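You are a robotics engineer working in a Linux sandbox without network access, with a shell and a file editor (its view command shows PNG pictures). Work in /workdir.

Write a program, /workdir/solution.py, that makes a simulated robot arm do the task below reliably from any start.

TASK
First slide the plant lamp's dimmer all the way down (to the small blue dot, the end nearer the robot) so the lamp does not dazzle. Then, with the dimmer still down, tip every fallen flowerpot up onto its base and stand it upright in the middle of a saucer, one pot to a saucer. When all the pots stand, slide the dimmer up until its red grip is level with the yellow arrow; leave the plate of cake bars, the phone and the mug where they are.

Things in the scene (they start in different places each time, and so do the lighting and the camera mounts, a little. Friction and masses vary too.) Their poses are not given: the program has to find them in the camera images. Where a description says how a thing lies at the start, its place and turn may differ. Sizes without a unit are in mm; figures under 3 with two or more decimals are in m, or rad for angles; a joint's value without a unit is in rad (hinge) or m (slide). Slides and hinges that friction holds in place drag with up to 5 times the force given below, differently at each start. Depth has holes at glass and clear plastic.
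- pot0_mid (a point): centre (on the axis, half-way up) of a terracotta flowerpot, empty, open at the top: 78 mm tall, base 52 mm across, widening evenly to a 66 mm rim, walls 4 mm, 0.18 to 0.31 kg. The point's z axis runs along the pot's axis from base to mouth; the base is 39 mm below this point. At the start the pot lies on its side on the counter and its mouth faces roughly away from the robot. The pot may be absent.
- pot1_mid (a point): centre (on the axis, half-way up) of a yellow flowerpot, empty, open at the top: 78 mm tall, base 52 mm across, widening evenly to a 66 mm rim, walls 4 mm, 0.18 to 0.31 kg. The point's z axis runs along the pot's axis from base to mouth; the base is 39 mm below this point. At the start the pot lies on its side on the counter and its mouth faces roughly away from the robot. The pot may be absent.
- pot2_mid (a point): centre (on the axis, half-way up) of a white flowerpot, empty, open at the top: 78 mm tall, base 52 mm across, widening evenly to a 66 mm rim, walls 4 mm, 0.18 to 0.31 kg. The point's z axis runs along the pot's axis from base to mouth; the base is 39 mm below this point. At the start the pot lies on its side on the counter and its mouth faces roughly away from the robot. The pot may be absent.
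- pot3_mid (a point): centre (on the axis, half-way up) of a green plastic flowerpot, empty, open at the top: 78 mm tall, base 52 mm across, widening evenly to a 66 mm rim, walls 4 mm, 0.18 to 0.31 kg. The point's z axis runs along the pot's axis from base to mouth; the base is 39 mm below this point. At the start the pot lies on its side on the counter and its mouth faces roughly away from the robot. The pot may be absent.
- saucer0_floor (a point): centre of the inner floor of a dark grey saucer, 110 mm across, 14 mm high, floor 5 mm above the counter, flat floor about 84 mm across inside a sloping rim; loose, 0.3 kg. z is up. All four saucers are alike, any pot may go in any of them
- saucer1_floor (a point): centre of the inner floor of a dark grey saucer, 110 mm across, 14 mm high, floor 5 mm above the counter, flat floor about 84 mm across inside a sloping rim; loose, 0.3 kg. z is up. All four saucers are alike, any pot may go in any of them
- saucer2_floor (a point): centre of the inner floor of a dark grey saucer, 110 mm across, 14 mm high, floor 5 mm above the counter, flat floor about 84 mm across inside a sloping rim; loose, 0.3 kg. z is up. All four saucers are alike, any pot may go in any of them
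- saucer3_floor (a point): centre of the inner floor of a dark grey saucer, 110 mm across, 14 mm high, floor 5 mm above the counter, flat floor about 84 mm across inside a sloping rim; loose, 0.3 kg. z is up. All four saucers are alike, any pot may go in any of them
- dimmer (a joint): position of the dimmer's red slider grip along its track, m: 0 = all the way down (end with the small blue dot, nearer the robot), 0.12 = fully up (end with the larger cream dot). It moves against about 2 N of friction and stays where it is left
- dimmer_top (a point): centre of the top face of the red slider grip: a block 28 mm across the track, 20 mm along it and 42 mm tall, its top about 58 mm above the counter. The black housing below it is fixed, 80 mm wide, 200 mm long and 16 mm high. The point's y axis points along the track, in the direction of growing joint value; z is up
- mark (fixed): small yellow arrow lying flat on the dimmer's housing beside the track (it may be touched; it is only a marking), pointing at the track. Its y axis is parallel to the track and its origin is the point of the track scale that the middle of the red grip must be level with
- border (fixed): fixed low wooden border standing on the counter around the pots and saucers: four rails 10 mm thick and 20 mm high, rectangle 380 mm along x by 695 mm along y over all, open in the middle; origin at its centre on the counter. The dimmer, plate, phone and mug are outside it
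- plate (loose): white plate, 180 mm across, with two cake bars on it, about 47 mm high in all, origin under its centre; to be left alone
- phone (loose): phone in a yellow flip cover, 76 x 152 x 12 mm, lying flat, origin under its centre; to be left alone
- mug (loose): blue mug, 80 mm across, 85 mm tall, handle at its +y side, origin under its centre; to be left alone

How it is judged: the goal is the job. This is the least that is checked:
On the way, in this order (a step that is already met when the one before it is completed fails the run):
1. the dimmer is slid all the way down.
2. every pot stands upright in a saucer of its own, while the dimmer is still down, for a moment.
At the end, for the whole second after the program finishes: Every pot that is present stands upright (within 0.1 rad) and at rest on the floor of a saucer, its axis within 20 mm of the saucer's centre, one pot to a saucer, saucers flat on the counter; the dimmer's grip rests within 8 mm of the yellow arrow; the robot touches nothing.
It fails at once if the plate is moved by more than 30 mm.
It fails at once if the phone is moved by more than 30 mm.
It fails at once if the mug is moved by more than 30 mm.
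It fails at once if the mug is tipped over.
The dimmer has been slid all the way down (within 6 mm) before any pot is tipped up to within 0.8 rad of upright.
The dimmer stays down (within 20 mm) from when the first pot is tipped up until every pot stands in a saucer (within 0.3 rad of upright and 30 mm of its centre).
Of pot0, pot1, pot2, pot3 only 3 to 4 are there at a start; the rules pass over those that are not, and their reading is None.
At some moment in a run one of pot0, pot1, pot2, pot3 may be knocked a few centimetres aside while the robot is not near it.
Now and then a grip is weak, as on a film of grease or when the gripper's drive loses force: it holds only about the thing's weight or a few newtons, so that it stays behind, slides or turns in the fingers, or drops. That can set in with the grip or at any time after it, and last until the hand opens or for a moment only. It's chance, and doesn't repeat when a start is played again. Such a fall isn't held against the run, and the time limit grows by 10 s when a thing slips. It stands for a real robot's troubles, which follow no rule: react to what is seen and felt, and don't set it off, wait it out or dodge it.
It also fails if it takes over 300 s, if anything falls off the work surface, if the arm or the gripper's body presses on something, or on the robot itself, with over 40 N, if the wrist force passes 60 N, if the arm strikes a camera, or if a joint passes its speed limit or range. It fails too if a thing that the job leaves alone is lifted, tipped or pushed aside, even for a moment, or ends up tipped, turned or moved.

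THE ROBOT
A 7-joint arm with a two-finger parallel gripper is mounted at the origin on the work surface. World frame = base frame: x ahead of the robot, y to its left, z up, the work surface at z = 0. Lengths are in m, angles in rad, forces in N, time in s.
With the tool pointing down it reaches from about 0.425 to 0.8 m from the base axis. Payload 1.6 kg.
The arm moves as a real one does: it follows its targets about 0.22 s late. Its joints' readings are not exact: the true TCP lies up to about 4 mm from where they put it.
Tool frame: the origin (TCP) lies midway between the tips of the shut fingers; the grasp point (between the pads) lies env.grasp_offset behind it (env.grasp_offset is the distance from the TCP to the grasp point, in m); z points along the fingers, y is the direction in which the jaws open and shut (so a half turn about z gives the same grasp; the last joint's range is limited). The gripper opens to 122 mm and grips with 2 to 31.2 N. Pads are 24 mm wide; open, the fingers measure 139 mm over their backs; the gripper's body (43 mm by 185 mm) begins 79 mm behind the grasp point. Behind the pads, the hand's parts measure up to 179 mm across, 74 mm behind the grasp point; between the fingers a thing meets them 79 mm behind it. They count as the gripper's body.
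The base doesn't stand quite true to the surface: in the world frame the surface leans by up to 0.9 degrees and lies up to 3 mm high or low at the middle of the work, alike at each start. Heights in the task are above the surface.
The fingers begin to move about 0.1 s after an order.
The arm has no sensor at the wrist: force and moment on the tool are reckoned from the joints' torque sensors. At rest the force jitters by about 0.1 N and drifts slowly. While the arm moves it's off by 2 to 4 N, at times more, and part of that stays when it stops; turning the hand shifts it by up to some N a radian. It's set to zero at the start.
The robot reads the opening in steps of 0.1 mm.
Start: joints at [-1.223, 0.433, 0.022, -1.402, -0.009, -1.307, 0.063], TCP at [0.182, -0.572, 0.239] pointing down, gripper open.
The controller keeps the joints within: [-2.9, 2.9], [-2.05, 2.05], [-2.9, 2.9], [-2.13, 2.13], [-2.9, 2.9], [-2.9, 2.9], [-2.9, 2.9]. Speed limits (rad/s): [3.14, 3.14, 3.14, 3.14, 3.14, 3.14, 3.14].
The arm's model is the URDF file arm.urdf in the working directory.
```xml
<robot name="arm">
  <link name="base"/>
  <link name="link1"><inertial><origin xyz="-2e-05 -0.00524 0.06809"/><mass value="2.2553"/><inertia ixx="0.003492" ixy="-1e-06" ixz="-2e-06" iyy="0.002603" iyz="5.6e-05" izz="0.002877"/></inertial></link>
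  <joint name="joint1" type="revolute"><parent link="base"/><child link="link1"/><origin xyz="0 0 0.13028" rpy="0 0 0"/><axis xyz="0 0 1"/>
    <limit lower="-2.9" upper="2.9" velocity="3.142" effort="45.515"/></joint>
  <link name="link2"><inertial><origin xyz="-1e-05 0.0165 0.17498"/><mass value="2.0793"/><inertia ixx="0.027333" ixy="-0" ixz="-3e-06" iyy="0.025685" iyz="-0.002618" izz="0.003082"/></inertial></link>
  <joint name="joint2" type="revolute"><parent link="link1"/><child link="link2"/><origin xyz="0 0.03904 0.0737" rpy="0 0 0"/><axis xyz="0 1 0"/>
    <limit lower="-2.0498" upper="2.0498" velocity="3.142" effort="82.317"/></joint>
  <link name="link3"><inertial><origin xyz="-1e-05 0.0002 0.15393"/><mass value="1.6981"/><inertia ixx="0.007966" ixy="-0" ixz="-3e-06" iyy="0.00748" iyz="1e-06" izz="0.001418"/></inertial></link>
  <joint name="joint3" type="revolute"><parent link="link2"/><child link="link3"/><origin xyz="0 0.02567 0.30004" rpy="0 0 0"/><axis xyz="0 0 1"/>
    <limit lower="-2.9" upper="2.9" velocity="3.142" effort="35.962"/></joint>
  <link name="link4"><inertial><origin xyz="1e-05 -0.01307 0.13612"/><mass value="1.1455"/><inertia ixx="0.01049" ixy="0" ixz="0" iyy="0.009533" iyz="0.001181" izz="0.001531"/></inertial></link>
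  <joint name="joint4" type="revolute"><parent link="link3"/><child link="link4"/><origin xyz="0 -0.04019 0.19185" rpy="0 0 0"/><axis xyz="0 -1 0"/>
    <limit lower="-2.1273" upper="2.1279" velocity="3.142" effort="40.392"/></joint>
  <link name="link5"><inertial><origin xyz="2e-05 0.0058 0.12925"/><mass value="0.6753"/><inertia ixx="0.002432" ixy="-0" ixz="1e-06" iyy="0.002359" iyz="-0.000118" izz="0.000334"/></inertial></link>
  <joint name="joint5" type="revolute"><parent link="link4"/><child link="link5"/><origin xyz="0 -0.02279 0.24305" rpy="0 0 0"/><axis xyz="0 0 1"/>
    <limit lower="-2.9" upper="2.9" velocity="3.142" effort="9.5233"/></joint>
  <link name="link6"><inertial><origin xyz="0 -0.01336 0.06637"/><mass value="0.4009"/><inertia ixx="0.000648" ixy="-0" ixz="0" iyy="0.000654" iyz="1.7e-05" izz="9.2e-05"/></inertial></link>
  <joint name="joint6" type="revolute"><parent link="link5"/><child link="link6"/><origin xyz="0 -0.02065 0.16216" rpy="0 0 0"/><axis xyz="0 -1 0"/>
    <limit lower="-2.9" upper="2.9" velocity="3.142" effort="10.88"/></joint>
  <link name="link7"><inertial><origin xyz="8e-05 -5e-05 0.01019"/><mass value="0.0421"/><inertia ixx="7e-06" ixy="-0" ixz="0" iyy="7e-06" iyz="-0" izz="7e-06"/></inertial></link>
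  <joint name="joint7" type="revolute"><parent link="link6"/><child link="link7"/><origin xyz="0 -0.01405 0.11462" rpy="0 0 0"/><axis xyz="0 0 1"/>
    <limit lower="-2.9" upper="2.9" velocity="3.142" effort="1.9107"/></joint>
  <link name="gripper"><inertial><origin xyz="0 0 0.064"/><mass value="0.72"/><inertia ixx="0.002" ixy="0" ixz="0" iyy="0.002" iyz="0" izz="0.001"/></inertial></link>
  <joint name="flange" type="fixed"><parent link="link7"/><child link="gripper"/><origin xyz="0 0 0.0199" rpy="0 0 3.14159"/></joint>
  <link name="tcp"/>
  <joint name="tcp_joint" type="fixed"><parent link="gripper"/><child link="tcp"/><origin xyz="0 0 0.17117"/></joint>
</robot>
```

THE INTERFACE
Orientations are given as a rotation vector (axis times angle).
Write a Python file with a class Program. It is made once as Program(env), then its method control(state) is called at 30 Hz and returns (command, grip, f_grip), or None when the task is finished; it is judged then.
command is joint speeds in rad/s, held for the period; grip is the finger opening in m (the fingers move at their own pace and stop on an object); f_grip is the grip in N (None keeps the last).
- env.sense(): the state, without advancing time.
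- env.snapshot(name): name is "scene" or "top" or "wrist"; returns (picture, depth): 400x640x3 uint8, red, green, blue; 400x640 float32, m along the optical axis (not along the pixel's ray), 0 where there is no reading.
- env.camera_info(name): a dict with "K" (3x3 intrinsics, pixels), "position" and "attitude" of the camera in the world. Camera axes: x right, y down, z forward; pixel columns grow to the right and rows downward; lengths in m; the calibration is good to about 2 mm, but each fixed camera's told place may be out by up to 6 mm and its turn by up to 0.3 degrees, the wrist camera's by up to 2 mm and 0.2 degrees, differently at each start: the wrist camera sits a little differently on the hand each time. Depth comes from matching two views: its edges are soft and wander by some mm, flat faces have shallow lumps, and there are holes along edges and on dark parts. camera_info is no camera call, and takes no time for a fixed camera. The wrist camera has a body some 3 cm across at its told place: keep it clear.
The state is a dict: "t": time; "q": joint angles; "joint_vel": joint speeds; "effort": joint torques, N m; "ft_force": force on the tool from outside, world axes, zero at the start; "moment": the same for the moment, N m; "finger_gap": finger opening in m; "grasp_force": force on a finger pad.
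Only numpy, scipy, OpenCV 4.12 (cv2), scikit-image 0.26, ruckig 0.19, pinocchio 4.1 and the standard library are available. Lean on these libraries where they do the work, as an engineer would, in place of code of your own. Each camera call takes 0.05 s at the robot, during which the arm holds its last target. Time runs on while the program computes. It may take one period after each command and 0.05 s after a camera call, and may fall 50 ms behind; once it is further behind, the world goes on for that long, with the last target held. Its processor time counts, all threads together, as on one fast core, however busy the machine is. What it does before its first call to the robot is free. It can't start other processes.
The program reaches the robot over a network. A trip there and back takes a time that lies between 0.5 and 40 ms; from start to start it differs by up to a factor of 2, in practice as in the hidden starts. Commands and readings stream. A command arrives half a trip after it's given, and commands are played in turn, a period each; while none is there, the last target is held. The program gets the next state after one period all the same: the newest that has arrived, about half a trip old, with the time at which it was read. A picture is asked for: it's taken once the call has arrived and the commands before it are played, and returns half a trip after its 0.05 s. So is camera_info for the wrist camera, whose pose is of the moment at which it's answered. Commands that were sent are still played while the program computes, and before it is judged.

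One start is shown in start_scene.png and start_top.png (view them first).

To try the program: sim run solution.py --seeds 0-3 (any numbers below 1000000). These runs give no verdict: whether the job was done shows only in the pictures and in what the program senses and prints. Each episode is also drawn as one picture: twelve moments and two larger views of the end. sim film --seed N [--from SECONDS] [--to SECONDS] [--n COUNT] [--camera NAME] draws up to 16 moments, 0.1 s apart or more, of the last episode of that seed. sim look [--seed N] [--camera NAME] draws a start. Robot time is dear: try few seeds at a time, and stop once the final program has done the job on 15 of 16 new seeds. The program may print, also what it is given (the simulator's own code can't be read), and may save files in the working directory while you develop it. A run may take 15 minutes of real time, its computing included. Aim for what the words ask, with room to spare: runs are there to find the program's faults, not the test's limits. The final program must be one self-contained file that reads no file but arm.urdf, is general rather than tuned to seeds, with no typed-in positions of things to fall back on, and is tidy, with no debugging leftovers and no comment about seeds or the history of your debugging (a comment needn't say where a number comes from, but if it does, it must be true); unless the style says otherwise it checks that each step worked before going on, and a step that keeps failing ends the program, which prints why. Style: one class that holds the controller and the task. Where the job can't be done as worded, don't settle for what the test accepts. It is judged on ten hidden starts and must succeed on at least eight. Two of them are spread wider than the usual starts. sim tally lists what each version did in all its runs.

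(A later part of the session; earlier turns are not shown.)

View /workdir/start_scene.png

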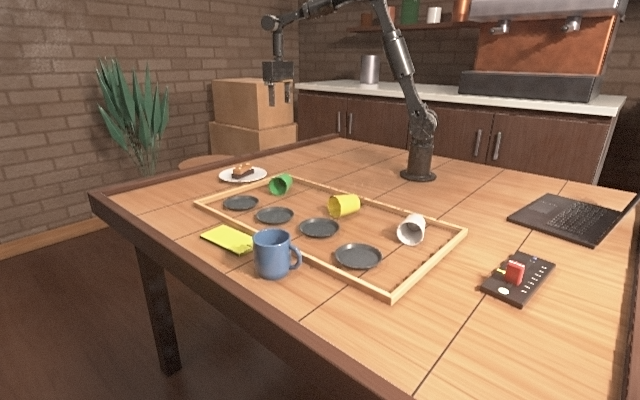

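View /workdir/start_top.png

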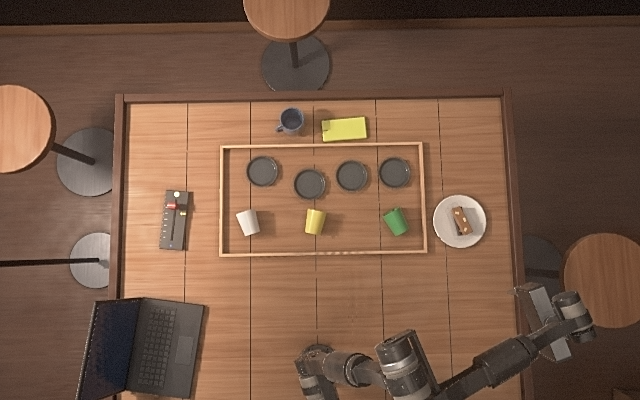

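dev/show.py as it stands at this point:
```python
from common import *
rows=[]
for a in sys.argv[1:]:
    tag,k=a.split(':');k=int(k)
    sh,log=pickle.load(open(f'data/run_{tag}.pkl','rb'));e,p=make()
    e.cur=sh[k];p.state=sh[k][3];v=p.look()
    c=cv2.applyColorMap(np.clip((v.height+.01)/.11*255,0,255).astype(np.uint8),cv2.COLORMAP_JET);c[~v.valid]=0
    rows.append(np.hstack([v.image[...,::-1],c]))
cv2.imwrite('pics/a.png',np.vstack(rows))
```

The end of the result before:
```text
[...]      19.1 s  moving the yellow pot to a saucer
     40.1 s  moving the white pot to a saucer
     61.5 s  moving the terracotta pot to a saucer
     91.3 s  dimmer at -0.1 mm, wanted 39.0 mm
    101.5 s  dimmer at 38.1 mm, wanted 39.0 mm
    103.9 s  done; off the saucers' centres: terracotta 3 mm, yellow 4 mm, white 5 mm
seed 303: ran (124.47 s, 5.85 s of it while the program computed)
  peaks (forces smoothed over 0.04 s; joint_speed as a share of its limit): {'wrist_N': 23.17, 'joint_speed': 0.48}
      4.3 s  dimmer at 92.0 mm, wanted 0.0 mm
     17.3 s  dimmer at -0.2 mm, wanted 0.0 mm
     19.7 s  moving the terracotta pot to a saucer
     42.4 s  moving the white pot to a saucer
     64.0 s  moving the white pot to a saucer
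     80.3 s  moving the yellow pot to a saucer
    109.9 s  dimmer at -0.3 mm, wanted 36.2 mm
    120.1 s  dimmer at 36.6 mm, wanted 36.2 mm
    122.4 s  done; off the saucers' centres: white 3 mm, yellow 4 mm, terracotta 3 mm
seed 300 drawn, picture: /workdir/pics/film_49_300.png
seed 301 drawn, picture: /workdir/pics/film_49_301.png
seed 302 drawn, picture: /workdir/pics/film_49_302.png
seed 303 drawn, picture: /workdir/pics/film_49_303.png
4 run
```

```bash
cd /workdir; sim run solution.py --seeds 304-307 --film | grep -v printed;  sim run solution.py --seeds 308-311 --film | grep -v printed
```

```text
seed 304: ran (102.01 s, 4.56 s of it while the program computed)
  peaks (forces smoothed over 0.04 s; joint_speed as a share of its limit): {'wrist_N': 15.83, 'joint_speed': 0.51}
      4.4 s  dimmer at 83.7 mm, wanted 0.0 mm
     16.1 s  dimmer at -0.7 mm, wanted 0.0 mm
     18.3 s  moving the terracotta pot to a saucer
     40.3 s  moving the green pot to a saucer
     62.5 s  moving the yellow pot to a saucer
     87.3 s  dimmer at -0.7 mm, wanted 43.7 mm
     97.7 s  dimmer at 42.9 mm, wanted 43.7 mm
    100.1 s  done; off the saucers' centres: terracotta 2 mm, green 3 mm, yellow 5 mm
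seed 305: ran (123.9 s, 6.15 s of it while the program computed)
  peaks (forces smoothed over 0.04 s; joint_speed as a share of its limit): {'wrist_N': 19.55, 'joint_speed': 0.48}
      4.5 s  dimmer at 58.9 mm, wanted 0.0 mm
     16.6 s  dimmer at -0.9 mm, wanted 0.0 mm
     19.1 s  moving the terracotta pot to a saucer
     39.8 s  moving the yellow pot to a saucer
     64.4 s  moving the white pot to a saucer
     84.7 s  moving the green pot to a saucer
    108.7 s  dimmer at -1.1 mm, wanted 56.4 mm
    119.4 s  dimmer at 56.7 mm, wanted 56.4 mm
    121.8 s  done; off the saucers' centres: green 3 mm, white 3 mm, terracotta 2 mm, yellow 3 mm
seed 306: ran (120.92 s, 6.37 s of it while the program computed)
  peaks (forces smoothed over 0.04 s; joint_speed as a share of its limit): {'wrist_N': 16.14, 'joint_speed': 0.52}
      4.2 s  dimmer at 61.2 mm, wanted 0.0 mm
     16.3 s  dimmer at 0.2 mm, wanted 0.0 mm
     18.5 s  moving the terracotta pot to a saucer
     39.5 s  moving the green pot to a saucer
     60.6 s  moving the yellow pot to a saucer
     81.7 s  moving the white pot to a saucer
    106.2 s  dimmer at -0.1 mm, wanted 45.1 mm
    116.5 s  dimmer at 46.0 mm, wanted 45.1 mm
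    118.8 s  done; off the saucers' centres: terracotta 2 mm, green 3 mm, white 4 mm, yellow 3 mm
seed 307: ran (102.82 s, 4.56 s of it while the program computed)
  peaks (forces smoothed over 0.04 s; joint_speed as a share of its limit): {'wrist_N': 18.42, 'joint_speed': 0.47}
      4.4 s  dimmer at 98.9 mm, wanted 0.0 mm
     17.8 s  dimmer at -0.6 mm, wanted 0.0 mm
     20.0 s  moving the green pot to a saucer
     41.0 s  moving the terracotta pot to a saucer
     62.6 s  moving the white pot to a saucer
     87.3 s  dimmer at -1.3 mm, wanted 80.1 mm
     98.4 s  dimmer at 81.6 mm, wanted 80.1 mm
    100.8 s  done; off the saucers' centres: green 2 mm, terracotta 1 mm, white 2 mm
seed 304 drawn, picture: /workdir/pics/film_53_304.png
seed 305 drawn, picture: /workdir/pics/film_53_305.png
seed 306 drawn, picture: /workdir/pics/film_53_306.png
seed 307 drawn, picture: /workdir/pics/film_53_307.png
4 run
seed 308: ran (119.71 s, 5.82 s of it while the program computed)
  peaks (forces smoothed over 0.04 s; joint_speed as a share of its limit): {'wrist_N': 25.07, 'joint_speed': 0.48}
      4.3 s  dimmer at 97.1 mm, wanted 0.0 mm
     17.4 s  dimmer at 0.2 mm, wanted 0.0 mm
     19.7 s  moving the terracotta pot to a saucer
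     42.4 s  moving the yellow pot to a saucer
     63.3 s  moving the yellow pot to a saucer
     78.7 s  moving the white pot to a saucer
    103.2 s  dimmer at -0.2 mm, wanted 99.6 mm
    115.4 s  dimmer at 97.8 mm, wanted 99.6 mm
    117.7 s  done; off the saucers' centres: terracotta 2 mm, white 4 mm, yellow 6 mm
seed 309: ran (104.02 s, 4.4 s of it while the program computed)
  peaks (forces smoothed over 0.04 s; joint_speed as a share of its limit): {'wrist_N': 23.04, 'joint_speed': 0.47}
      4.4 s  dimmer at 98.0 mm, wanted 0.0 mm
     17.5 s  dimmer at -0.6 mm, wanted 0.0 mm
     19.8 s  moving the green pot to a saucer
     40.1 s  moving the yellow pot to a saucer
     61.6 s  moving the terracotta pot to a saucer
     88.6 s  dimmer at -0.7 mm, wanted 65.5 mm
     99.8 s  dimmer at 64.2 mm, wanted 65.5 mm
    102.0 s  done; off the saucers' centres: green 2 mm, yellow 5 mm, terracotta 2 mm
seed 310: ran (126.02 s, 6.77 s of it while the program computed)
  peaks (forces smoothed over 0.04 s; joint_speed as a share of its limit): {'wrist_N': 10.72, 'joint_speed': 0.53}
      4.2 s  dimmer at 54.7 mm, wanted 0.0 mm
     14.7 s  dimmer at -0.7 mm, wanted 0.0 mm
     17.2 s  moving the yellow pot to a saucer
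     40.1 s  moving the green pot to a saucer
     62.2 s  moving the terracotta pot to a saucer
     85.9 s  moving the white pot to a saucer
    110.3 s  dimmer at -0.5 mm, wanted 74.1 mm
    121.4 s  dimmer at 75.0 mm, wanted 74.1 mm
    123.9 s  done; off the saucers' centres: green 2 mm, yellow 3 mm, white 3 mm, terracotta 3 mm
seed 311: ran (144.7 s, 8.59 s of it while the program computed)
  peaks (forces smoothed over 0.04 s; joint_speed as a share of its limit): {'wrist_N': 23.65, 'joint_speed': 0.49}
      4.5 s  dimmer at 59.2 mm, wanted 0.0 mm
     16.5 s  dimmer at -0.7 mm, wanted 0.0 mm
     18.9 s  moving the yellow pot to a saucer
     42.0 s  moving the yellow pot to a saucer
     60.1 s  moving the green pot to a saucer
     84.1 s  moving the terracotta pot to a saucer
    104.6 s  moving the white pot to a saucer
    128.8 s  dimmer at -0.7 mm, wanted 74.7 mm
    140.2 s  dimmer at 73.8 mm, wanted 74.7 mm
    142.6 s  done; off the saucers' centres: yellow 2 mm, white 3 mm, terracotta 5 mm, green 3 mm
seed 308 drawn, picture: /workdir/pics/film_57_308.png
seed 309 drawn, picture: /workdir/pics/film_57_309.png
seed 310 drawn, picture: /workdir/pics/film_57_310.png
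seed 311 drawn, picture: /workdir/pics/film_57_311.png
4 run
```

```bash
cd /workdir; sim run solution.py --seeds 312-315 --film | grep -v printed
i=0; for a in "303 58.5 69" "308 57.8 68.3" "311 36.5 47"; do set -- $a; f=$(sim film --seed $1 --from $2 --to $3 --n 8 --camera wrist | sed 's/picture: //'); cp $f pics/r$i.png; i=$((i+1)); done
python -c "
import cv2,numpy as np
cv2.imwrite('pics/b.png',np.vstack([cv2.imread('pics/r%d.png'%i) for i in range(3)]))"
```

View /workdir/pics/b.png

```text
seed 312: ran (130.59 s, 6.28 s of it while the program computed)
  peaks (forces smoothed over 0.04 s; joint_speed as a share of its limit): {'wrist_N': 22.21, 'joint_speed': 0.48}
      4.4 s  dimmer at 99.0 mm, wanted 0.0 mm
     17.7 s  dimmer at -0.7 mm, wanted 0.0 mm
     20.1 s  moving the white pot to a saucer
     42.7 s  moving the yellow pot to a saucer
     65.8 s  moving the terracotta pot to a saucer
     87.5 s  moving the green pot to a saucer
    114.6 s  dimmer at -0.6 mm, wanted 92.5 mm
    126.0 s  dimmer at 93.5 mm, wanted 92.5 mm
    128.4 s  done; off the saucers' centres: white 1 mm, yellow 2 mm, terracotta 3 mm, green 2 mm
seed 313: ran (118.38 s, 5.12 s of it while the program computed)
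  peaks (forces smoothed over 0.04 s; joint_speed as a share of its limit): {'wrist_N': 13.05, 'joint_speed': 0.5}
      4.3 s  dimmer at 81.8 mm, wanted 0.0 mm
     16.0 s  dimmer at -0.3 mm, wanted 0.0 mm
     18.2 s  moving the green pot to a saucer
     41.9 s  moving the terracotta pot to a saucer
     62.1 s  moving the green pot to a saucer
     77.6 s  moving the white pot to a saucer
    102.9 s  dimmer at -0.4 mm, wanted 86.0 mm
    114.1 s  dimmer at 85.1 mm, wanted 86.0 mm
    116.4 s  done; off the saucers' centres: green 3 mm, white 4 mm, terracotta 2 mm
seed 314: ran (126.2 s, 6.48 s of it while the program computed)
  peaks (forces smoothed over 0.04 s; joint_speed as a share of its limit): {'wrist_N': 15.99, 'joint_speed': 0.52}
      4.5 s  dimmer at 66.3 mm, wanted 0.0 mm
     16.8 s  dimmer at -1.0 mm, wanted 0.0 mm
     19.1 s  moving the yellow pot to a saucer
     41.8 s  moving the terracotta pot to a saucer
     63.6 s  moving the white pot to a saucer
     85.6 s  moving the green pot to a saucer
    111.4 s  dimmer at -1.1 mm, wanted 81.4 mm
    121.8 s  dimmer at 80.5 mm, wanted 81.4 mm
    124.1 s  done; off the saucers' centres: yellow 1 mm, terracotta 1 mm, green 1 mm, white 5 mm
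seed 315: ran (140.5 s, 8.14 s of it while the program computed)
  peaks (forces smoothed over 0.04 s; joint_speed as a share of its limit): {'wrist_N': 13.49, 'joint_speed': 0.49}
      4.2 s  dimmer at 61.8 mm, wanted 0.0 mm
     15.4 s  dimmer at -1.2 mm, wanted 0.0 mm
     17.7 s  moving the green pot to a saucer
     39.4 s  moving the white pot to a saucer
     62.6 s  moving the white pot to a saucer
     80.4 s  moving the terracotta pot to a saucer
    101.6 s  moving the yellow pot to a saucer
    125.9 s  dimmer at -0.9 mm, wanted 44.0 mm
    136.1 s  dimmer at 43.9 mm, wanted 44.0 mm
    138.4 s  done; off the saucers' centres: green 4 mm, white 3 mm, terracotta 3 mm, yellow 5 mm
seed 312 drawn, picture: /workdir/pics/film_61_312.png
seed 313 drawn, picture: /workdir/pics/film_61_313.png
seed 314 drawn, picture: /workdir/pics/film_61_314.png
seed 315 drawn, picture: /workdir/pics/film_61_315.png
4 run
```

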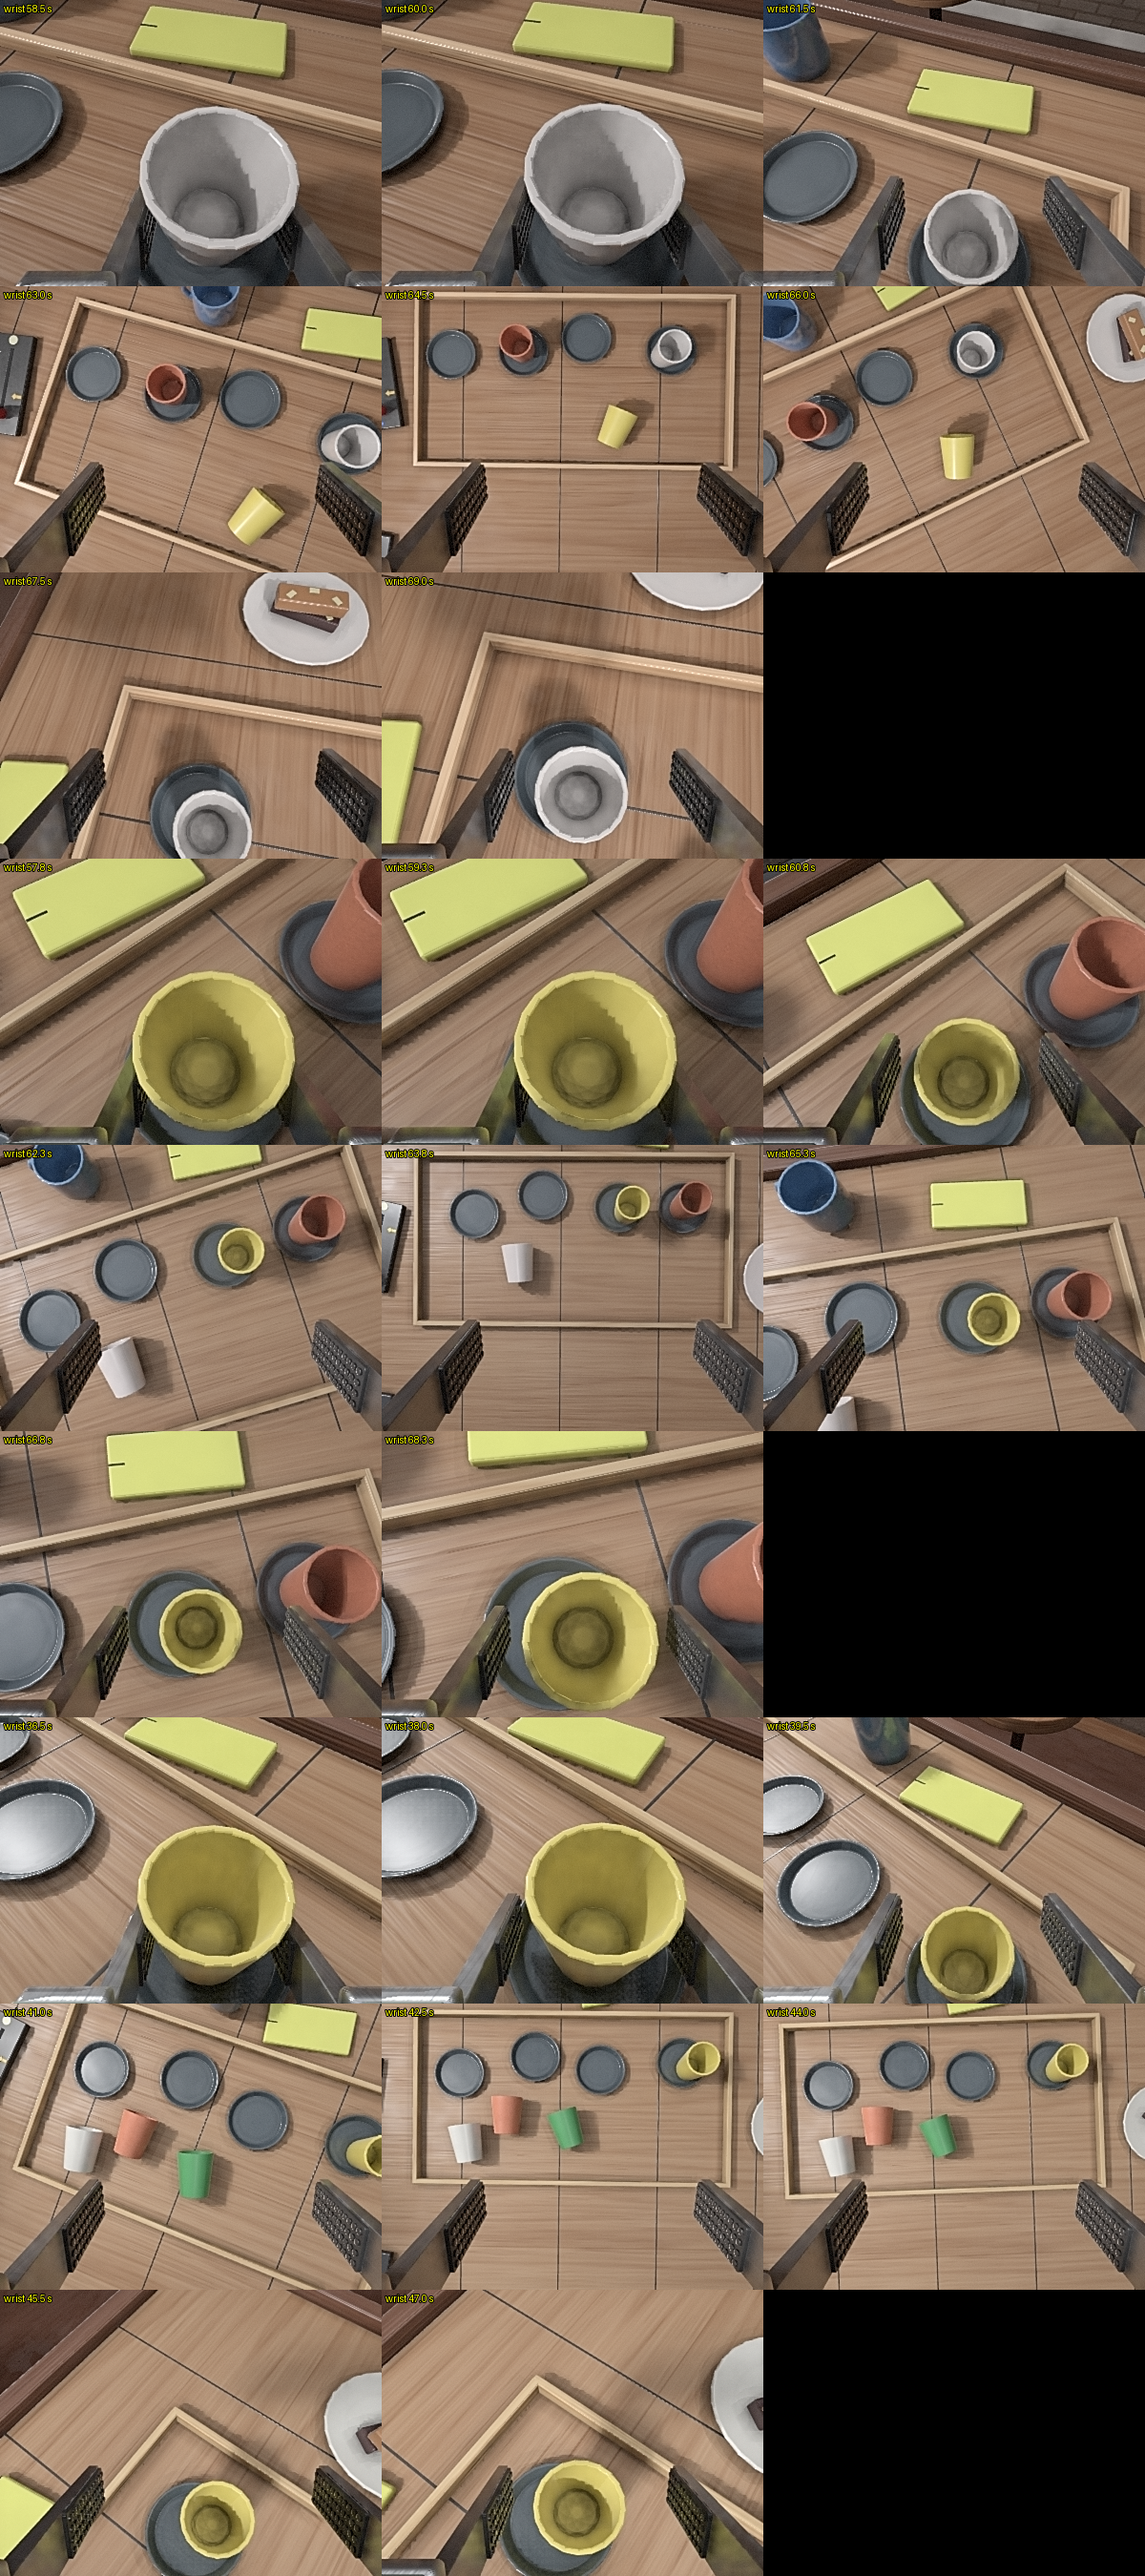

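```bash
cd /workdir; python - <<'E'
import cv2,glob,numpy as np
t=[]
for s in range(300,316):
    im=cv2.imread(glob.glob('pics/film_*_%d.png'%s)[0])
    a=cv2.resize(im[780:990,700:1130],(516,252)); b=np.hstack([cv2.resize(im[85:180,75:275],(258,122)),cv2.resize(im[535:630,975:1175],(258,122))])
    a=np.vstack([a,b]);cv2.putText(a,str(s),(4,20),0,.7,(0,255,255),2);t.append(a)
cv2.imwrite('pics/a.png',np.vstack([np.hstack(t[i:i+4]) for i in range(0,16,4)]))
E
cp $(sim film --seed 315 --from 58.5 --to 67.5 --n 8 --camera wrist | sed 's/picture: //') pics/b.png; sim tally | tail -20; grep -n -i -E "seed|debug|open\(|pickle" solution.py; wc -l solution.py
```

View /workdir/pics/a.png

View /workdir/pics/b.png

```text
version 1, dev/probe.py: 4 runs, on seeds 0-3; peak wrist force 0 N, highest fall 0 mm, largest shift of a thing to be left alone 0 mm
version 2, dev/explore.py: 2 runs, on seeds 1-2; peak wrist force 4 N, highest fall 0 mm, largest shift of a thing to be left alone 0 mm
version 3, dev/dbg.py: 2 runs, on seeds 0-1; peak wrist force 0 N, highest fall 0 mm, largest shift of a thing to be left alone 0 mm
version 4, dev/dbg.py: 2 runs, on seeds 0-1; peak wrist force 12 N, highest fall 0 mm, largest shift of a thing to be left alone 0 mm
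version 5, dev/dbg.py: 2 runs, on seeds 0-1; peak wrist force 18 N, highest fall 0 mm, largest shift of a thing to be left alone 0 mm
version 6, dev/dbg.py: 3 runs, on seeds 0-2; peak wrist force 18 N, highest fall 0 mm, largest shift of a thing to be left alone 0 mm
version 7, dev/inj.py: 3 runs, on seeds 3-5; peak wrist force 24 N, highest fall 25 mm, largest shift of a thing to be left alone 0 mm
version 8, dev/perc.py: 20 runs, on seeds 100-119; peak wrist force 2 N, highest fall 0 mm, largest shift of a thing to be left alone 0 mm
version 9, dev/inj.py: 3 runs, on seeds 116-118; peak wrist force 29 N, highest fall 30 mm, largest shift of a thing to be left alone 0 mm
version 10, solution.py: 4 runs, on seeds 200-203; peak wrist force 28 N, highest fall 0 mm, largest shift of a thing to be left alone 0 mm
version 11, solution.py as it stands: 16 runs, on seeds 300-315; peak wrist force 25 N, highest fall 0 mm, largest shift of a thing to be left alone 0 mm
991 solution.py
```

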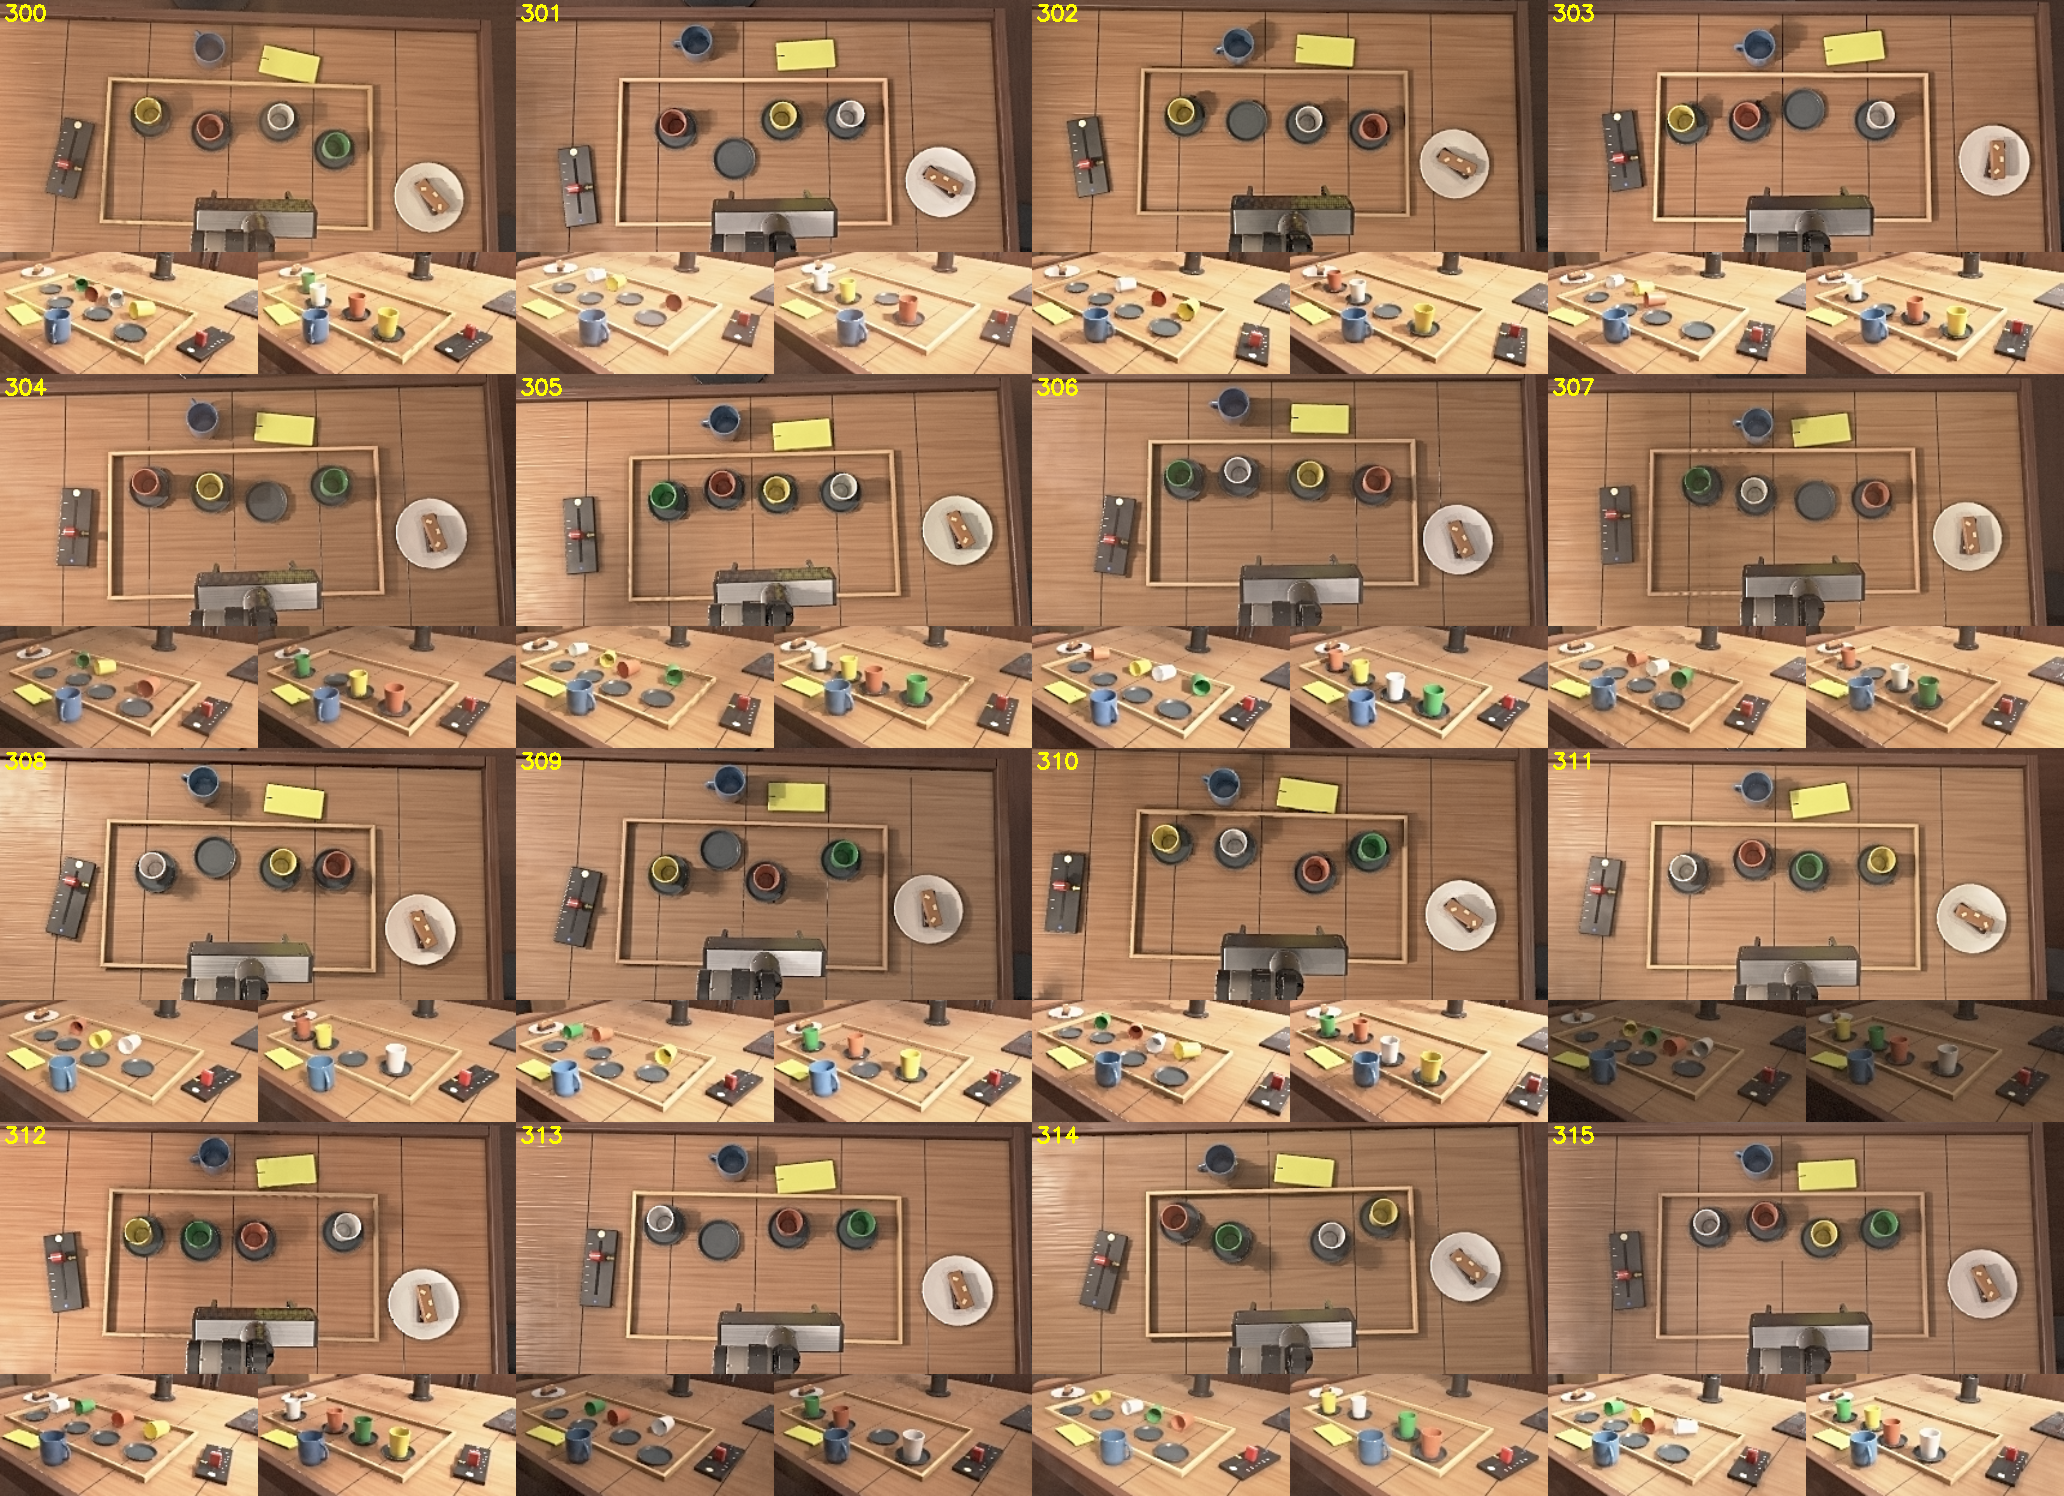

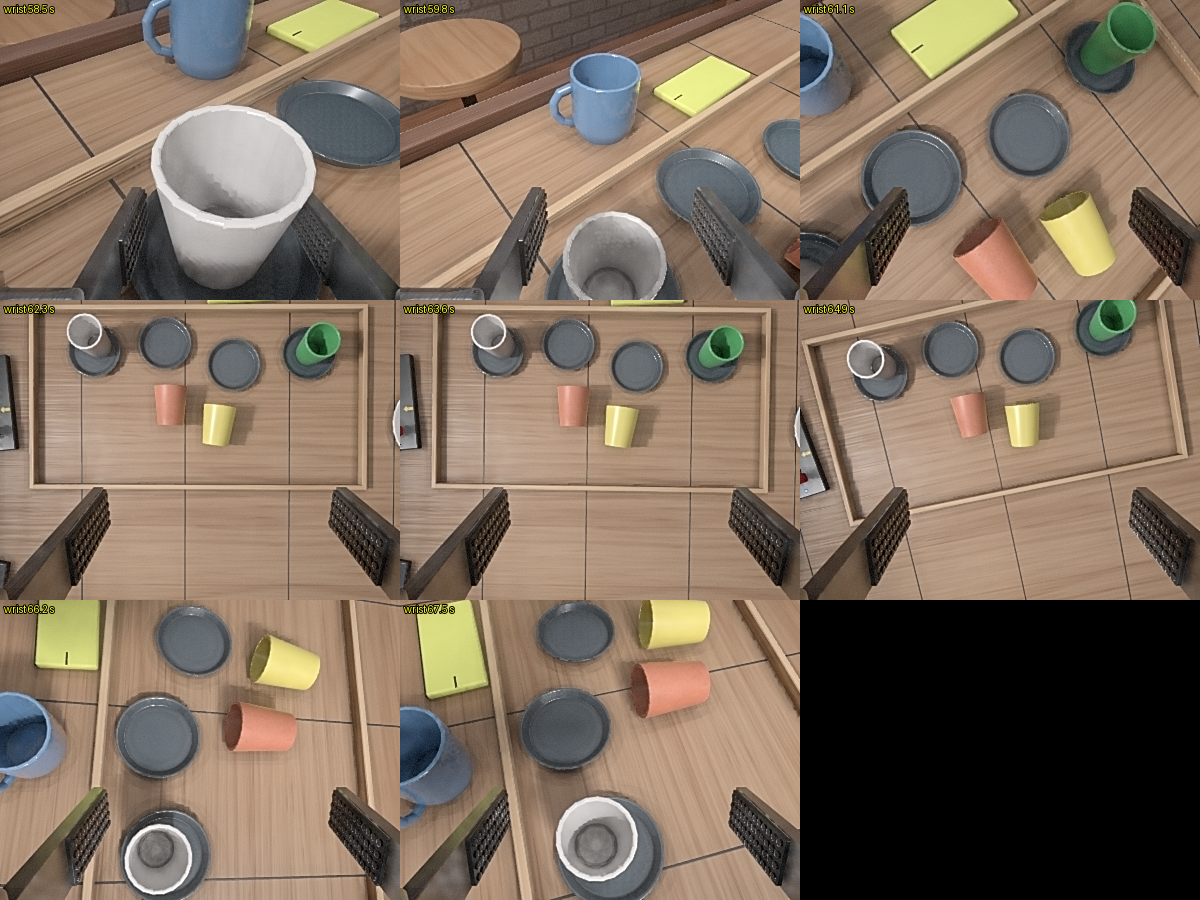

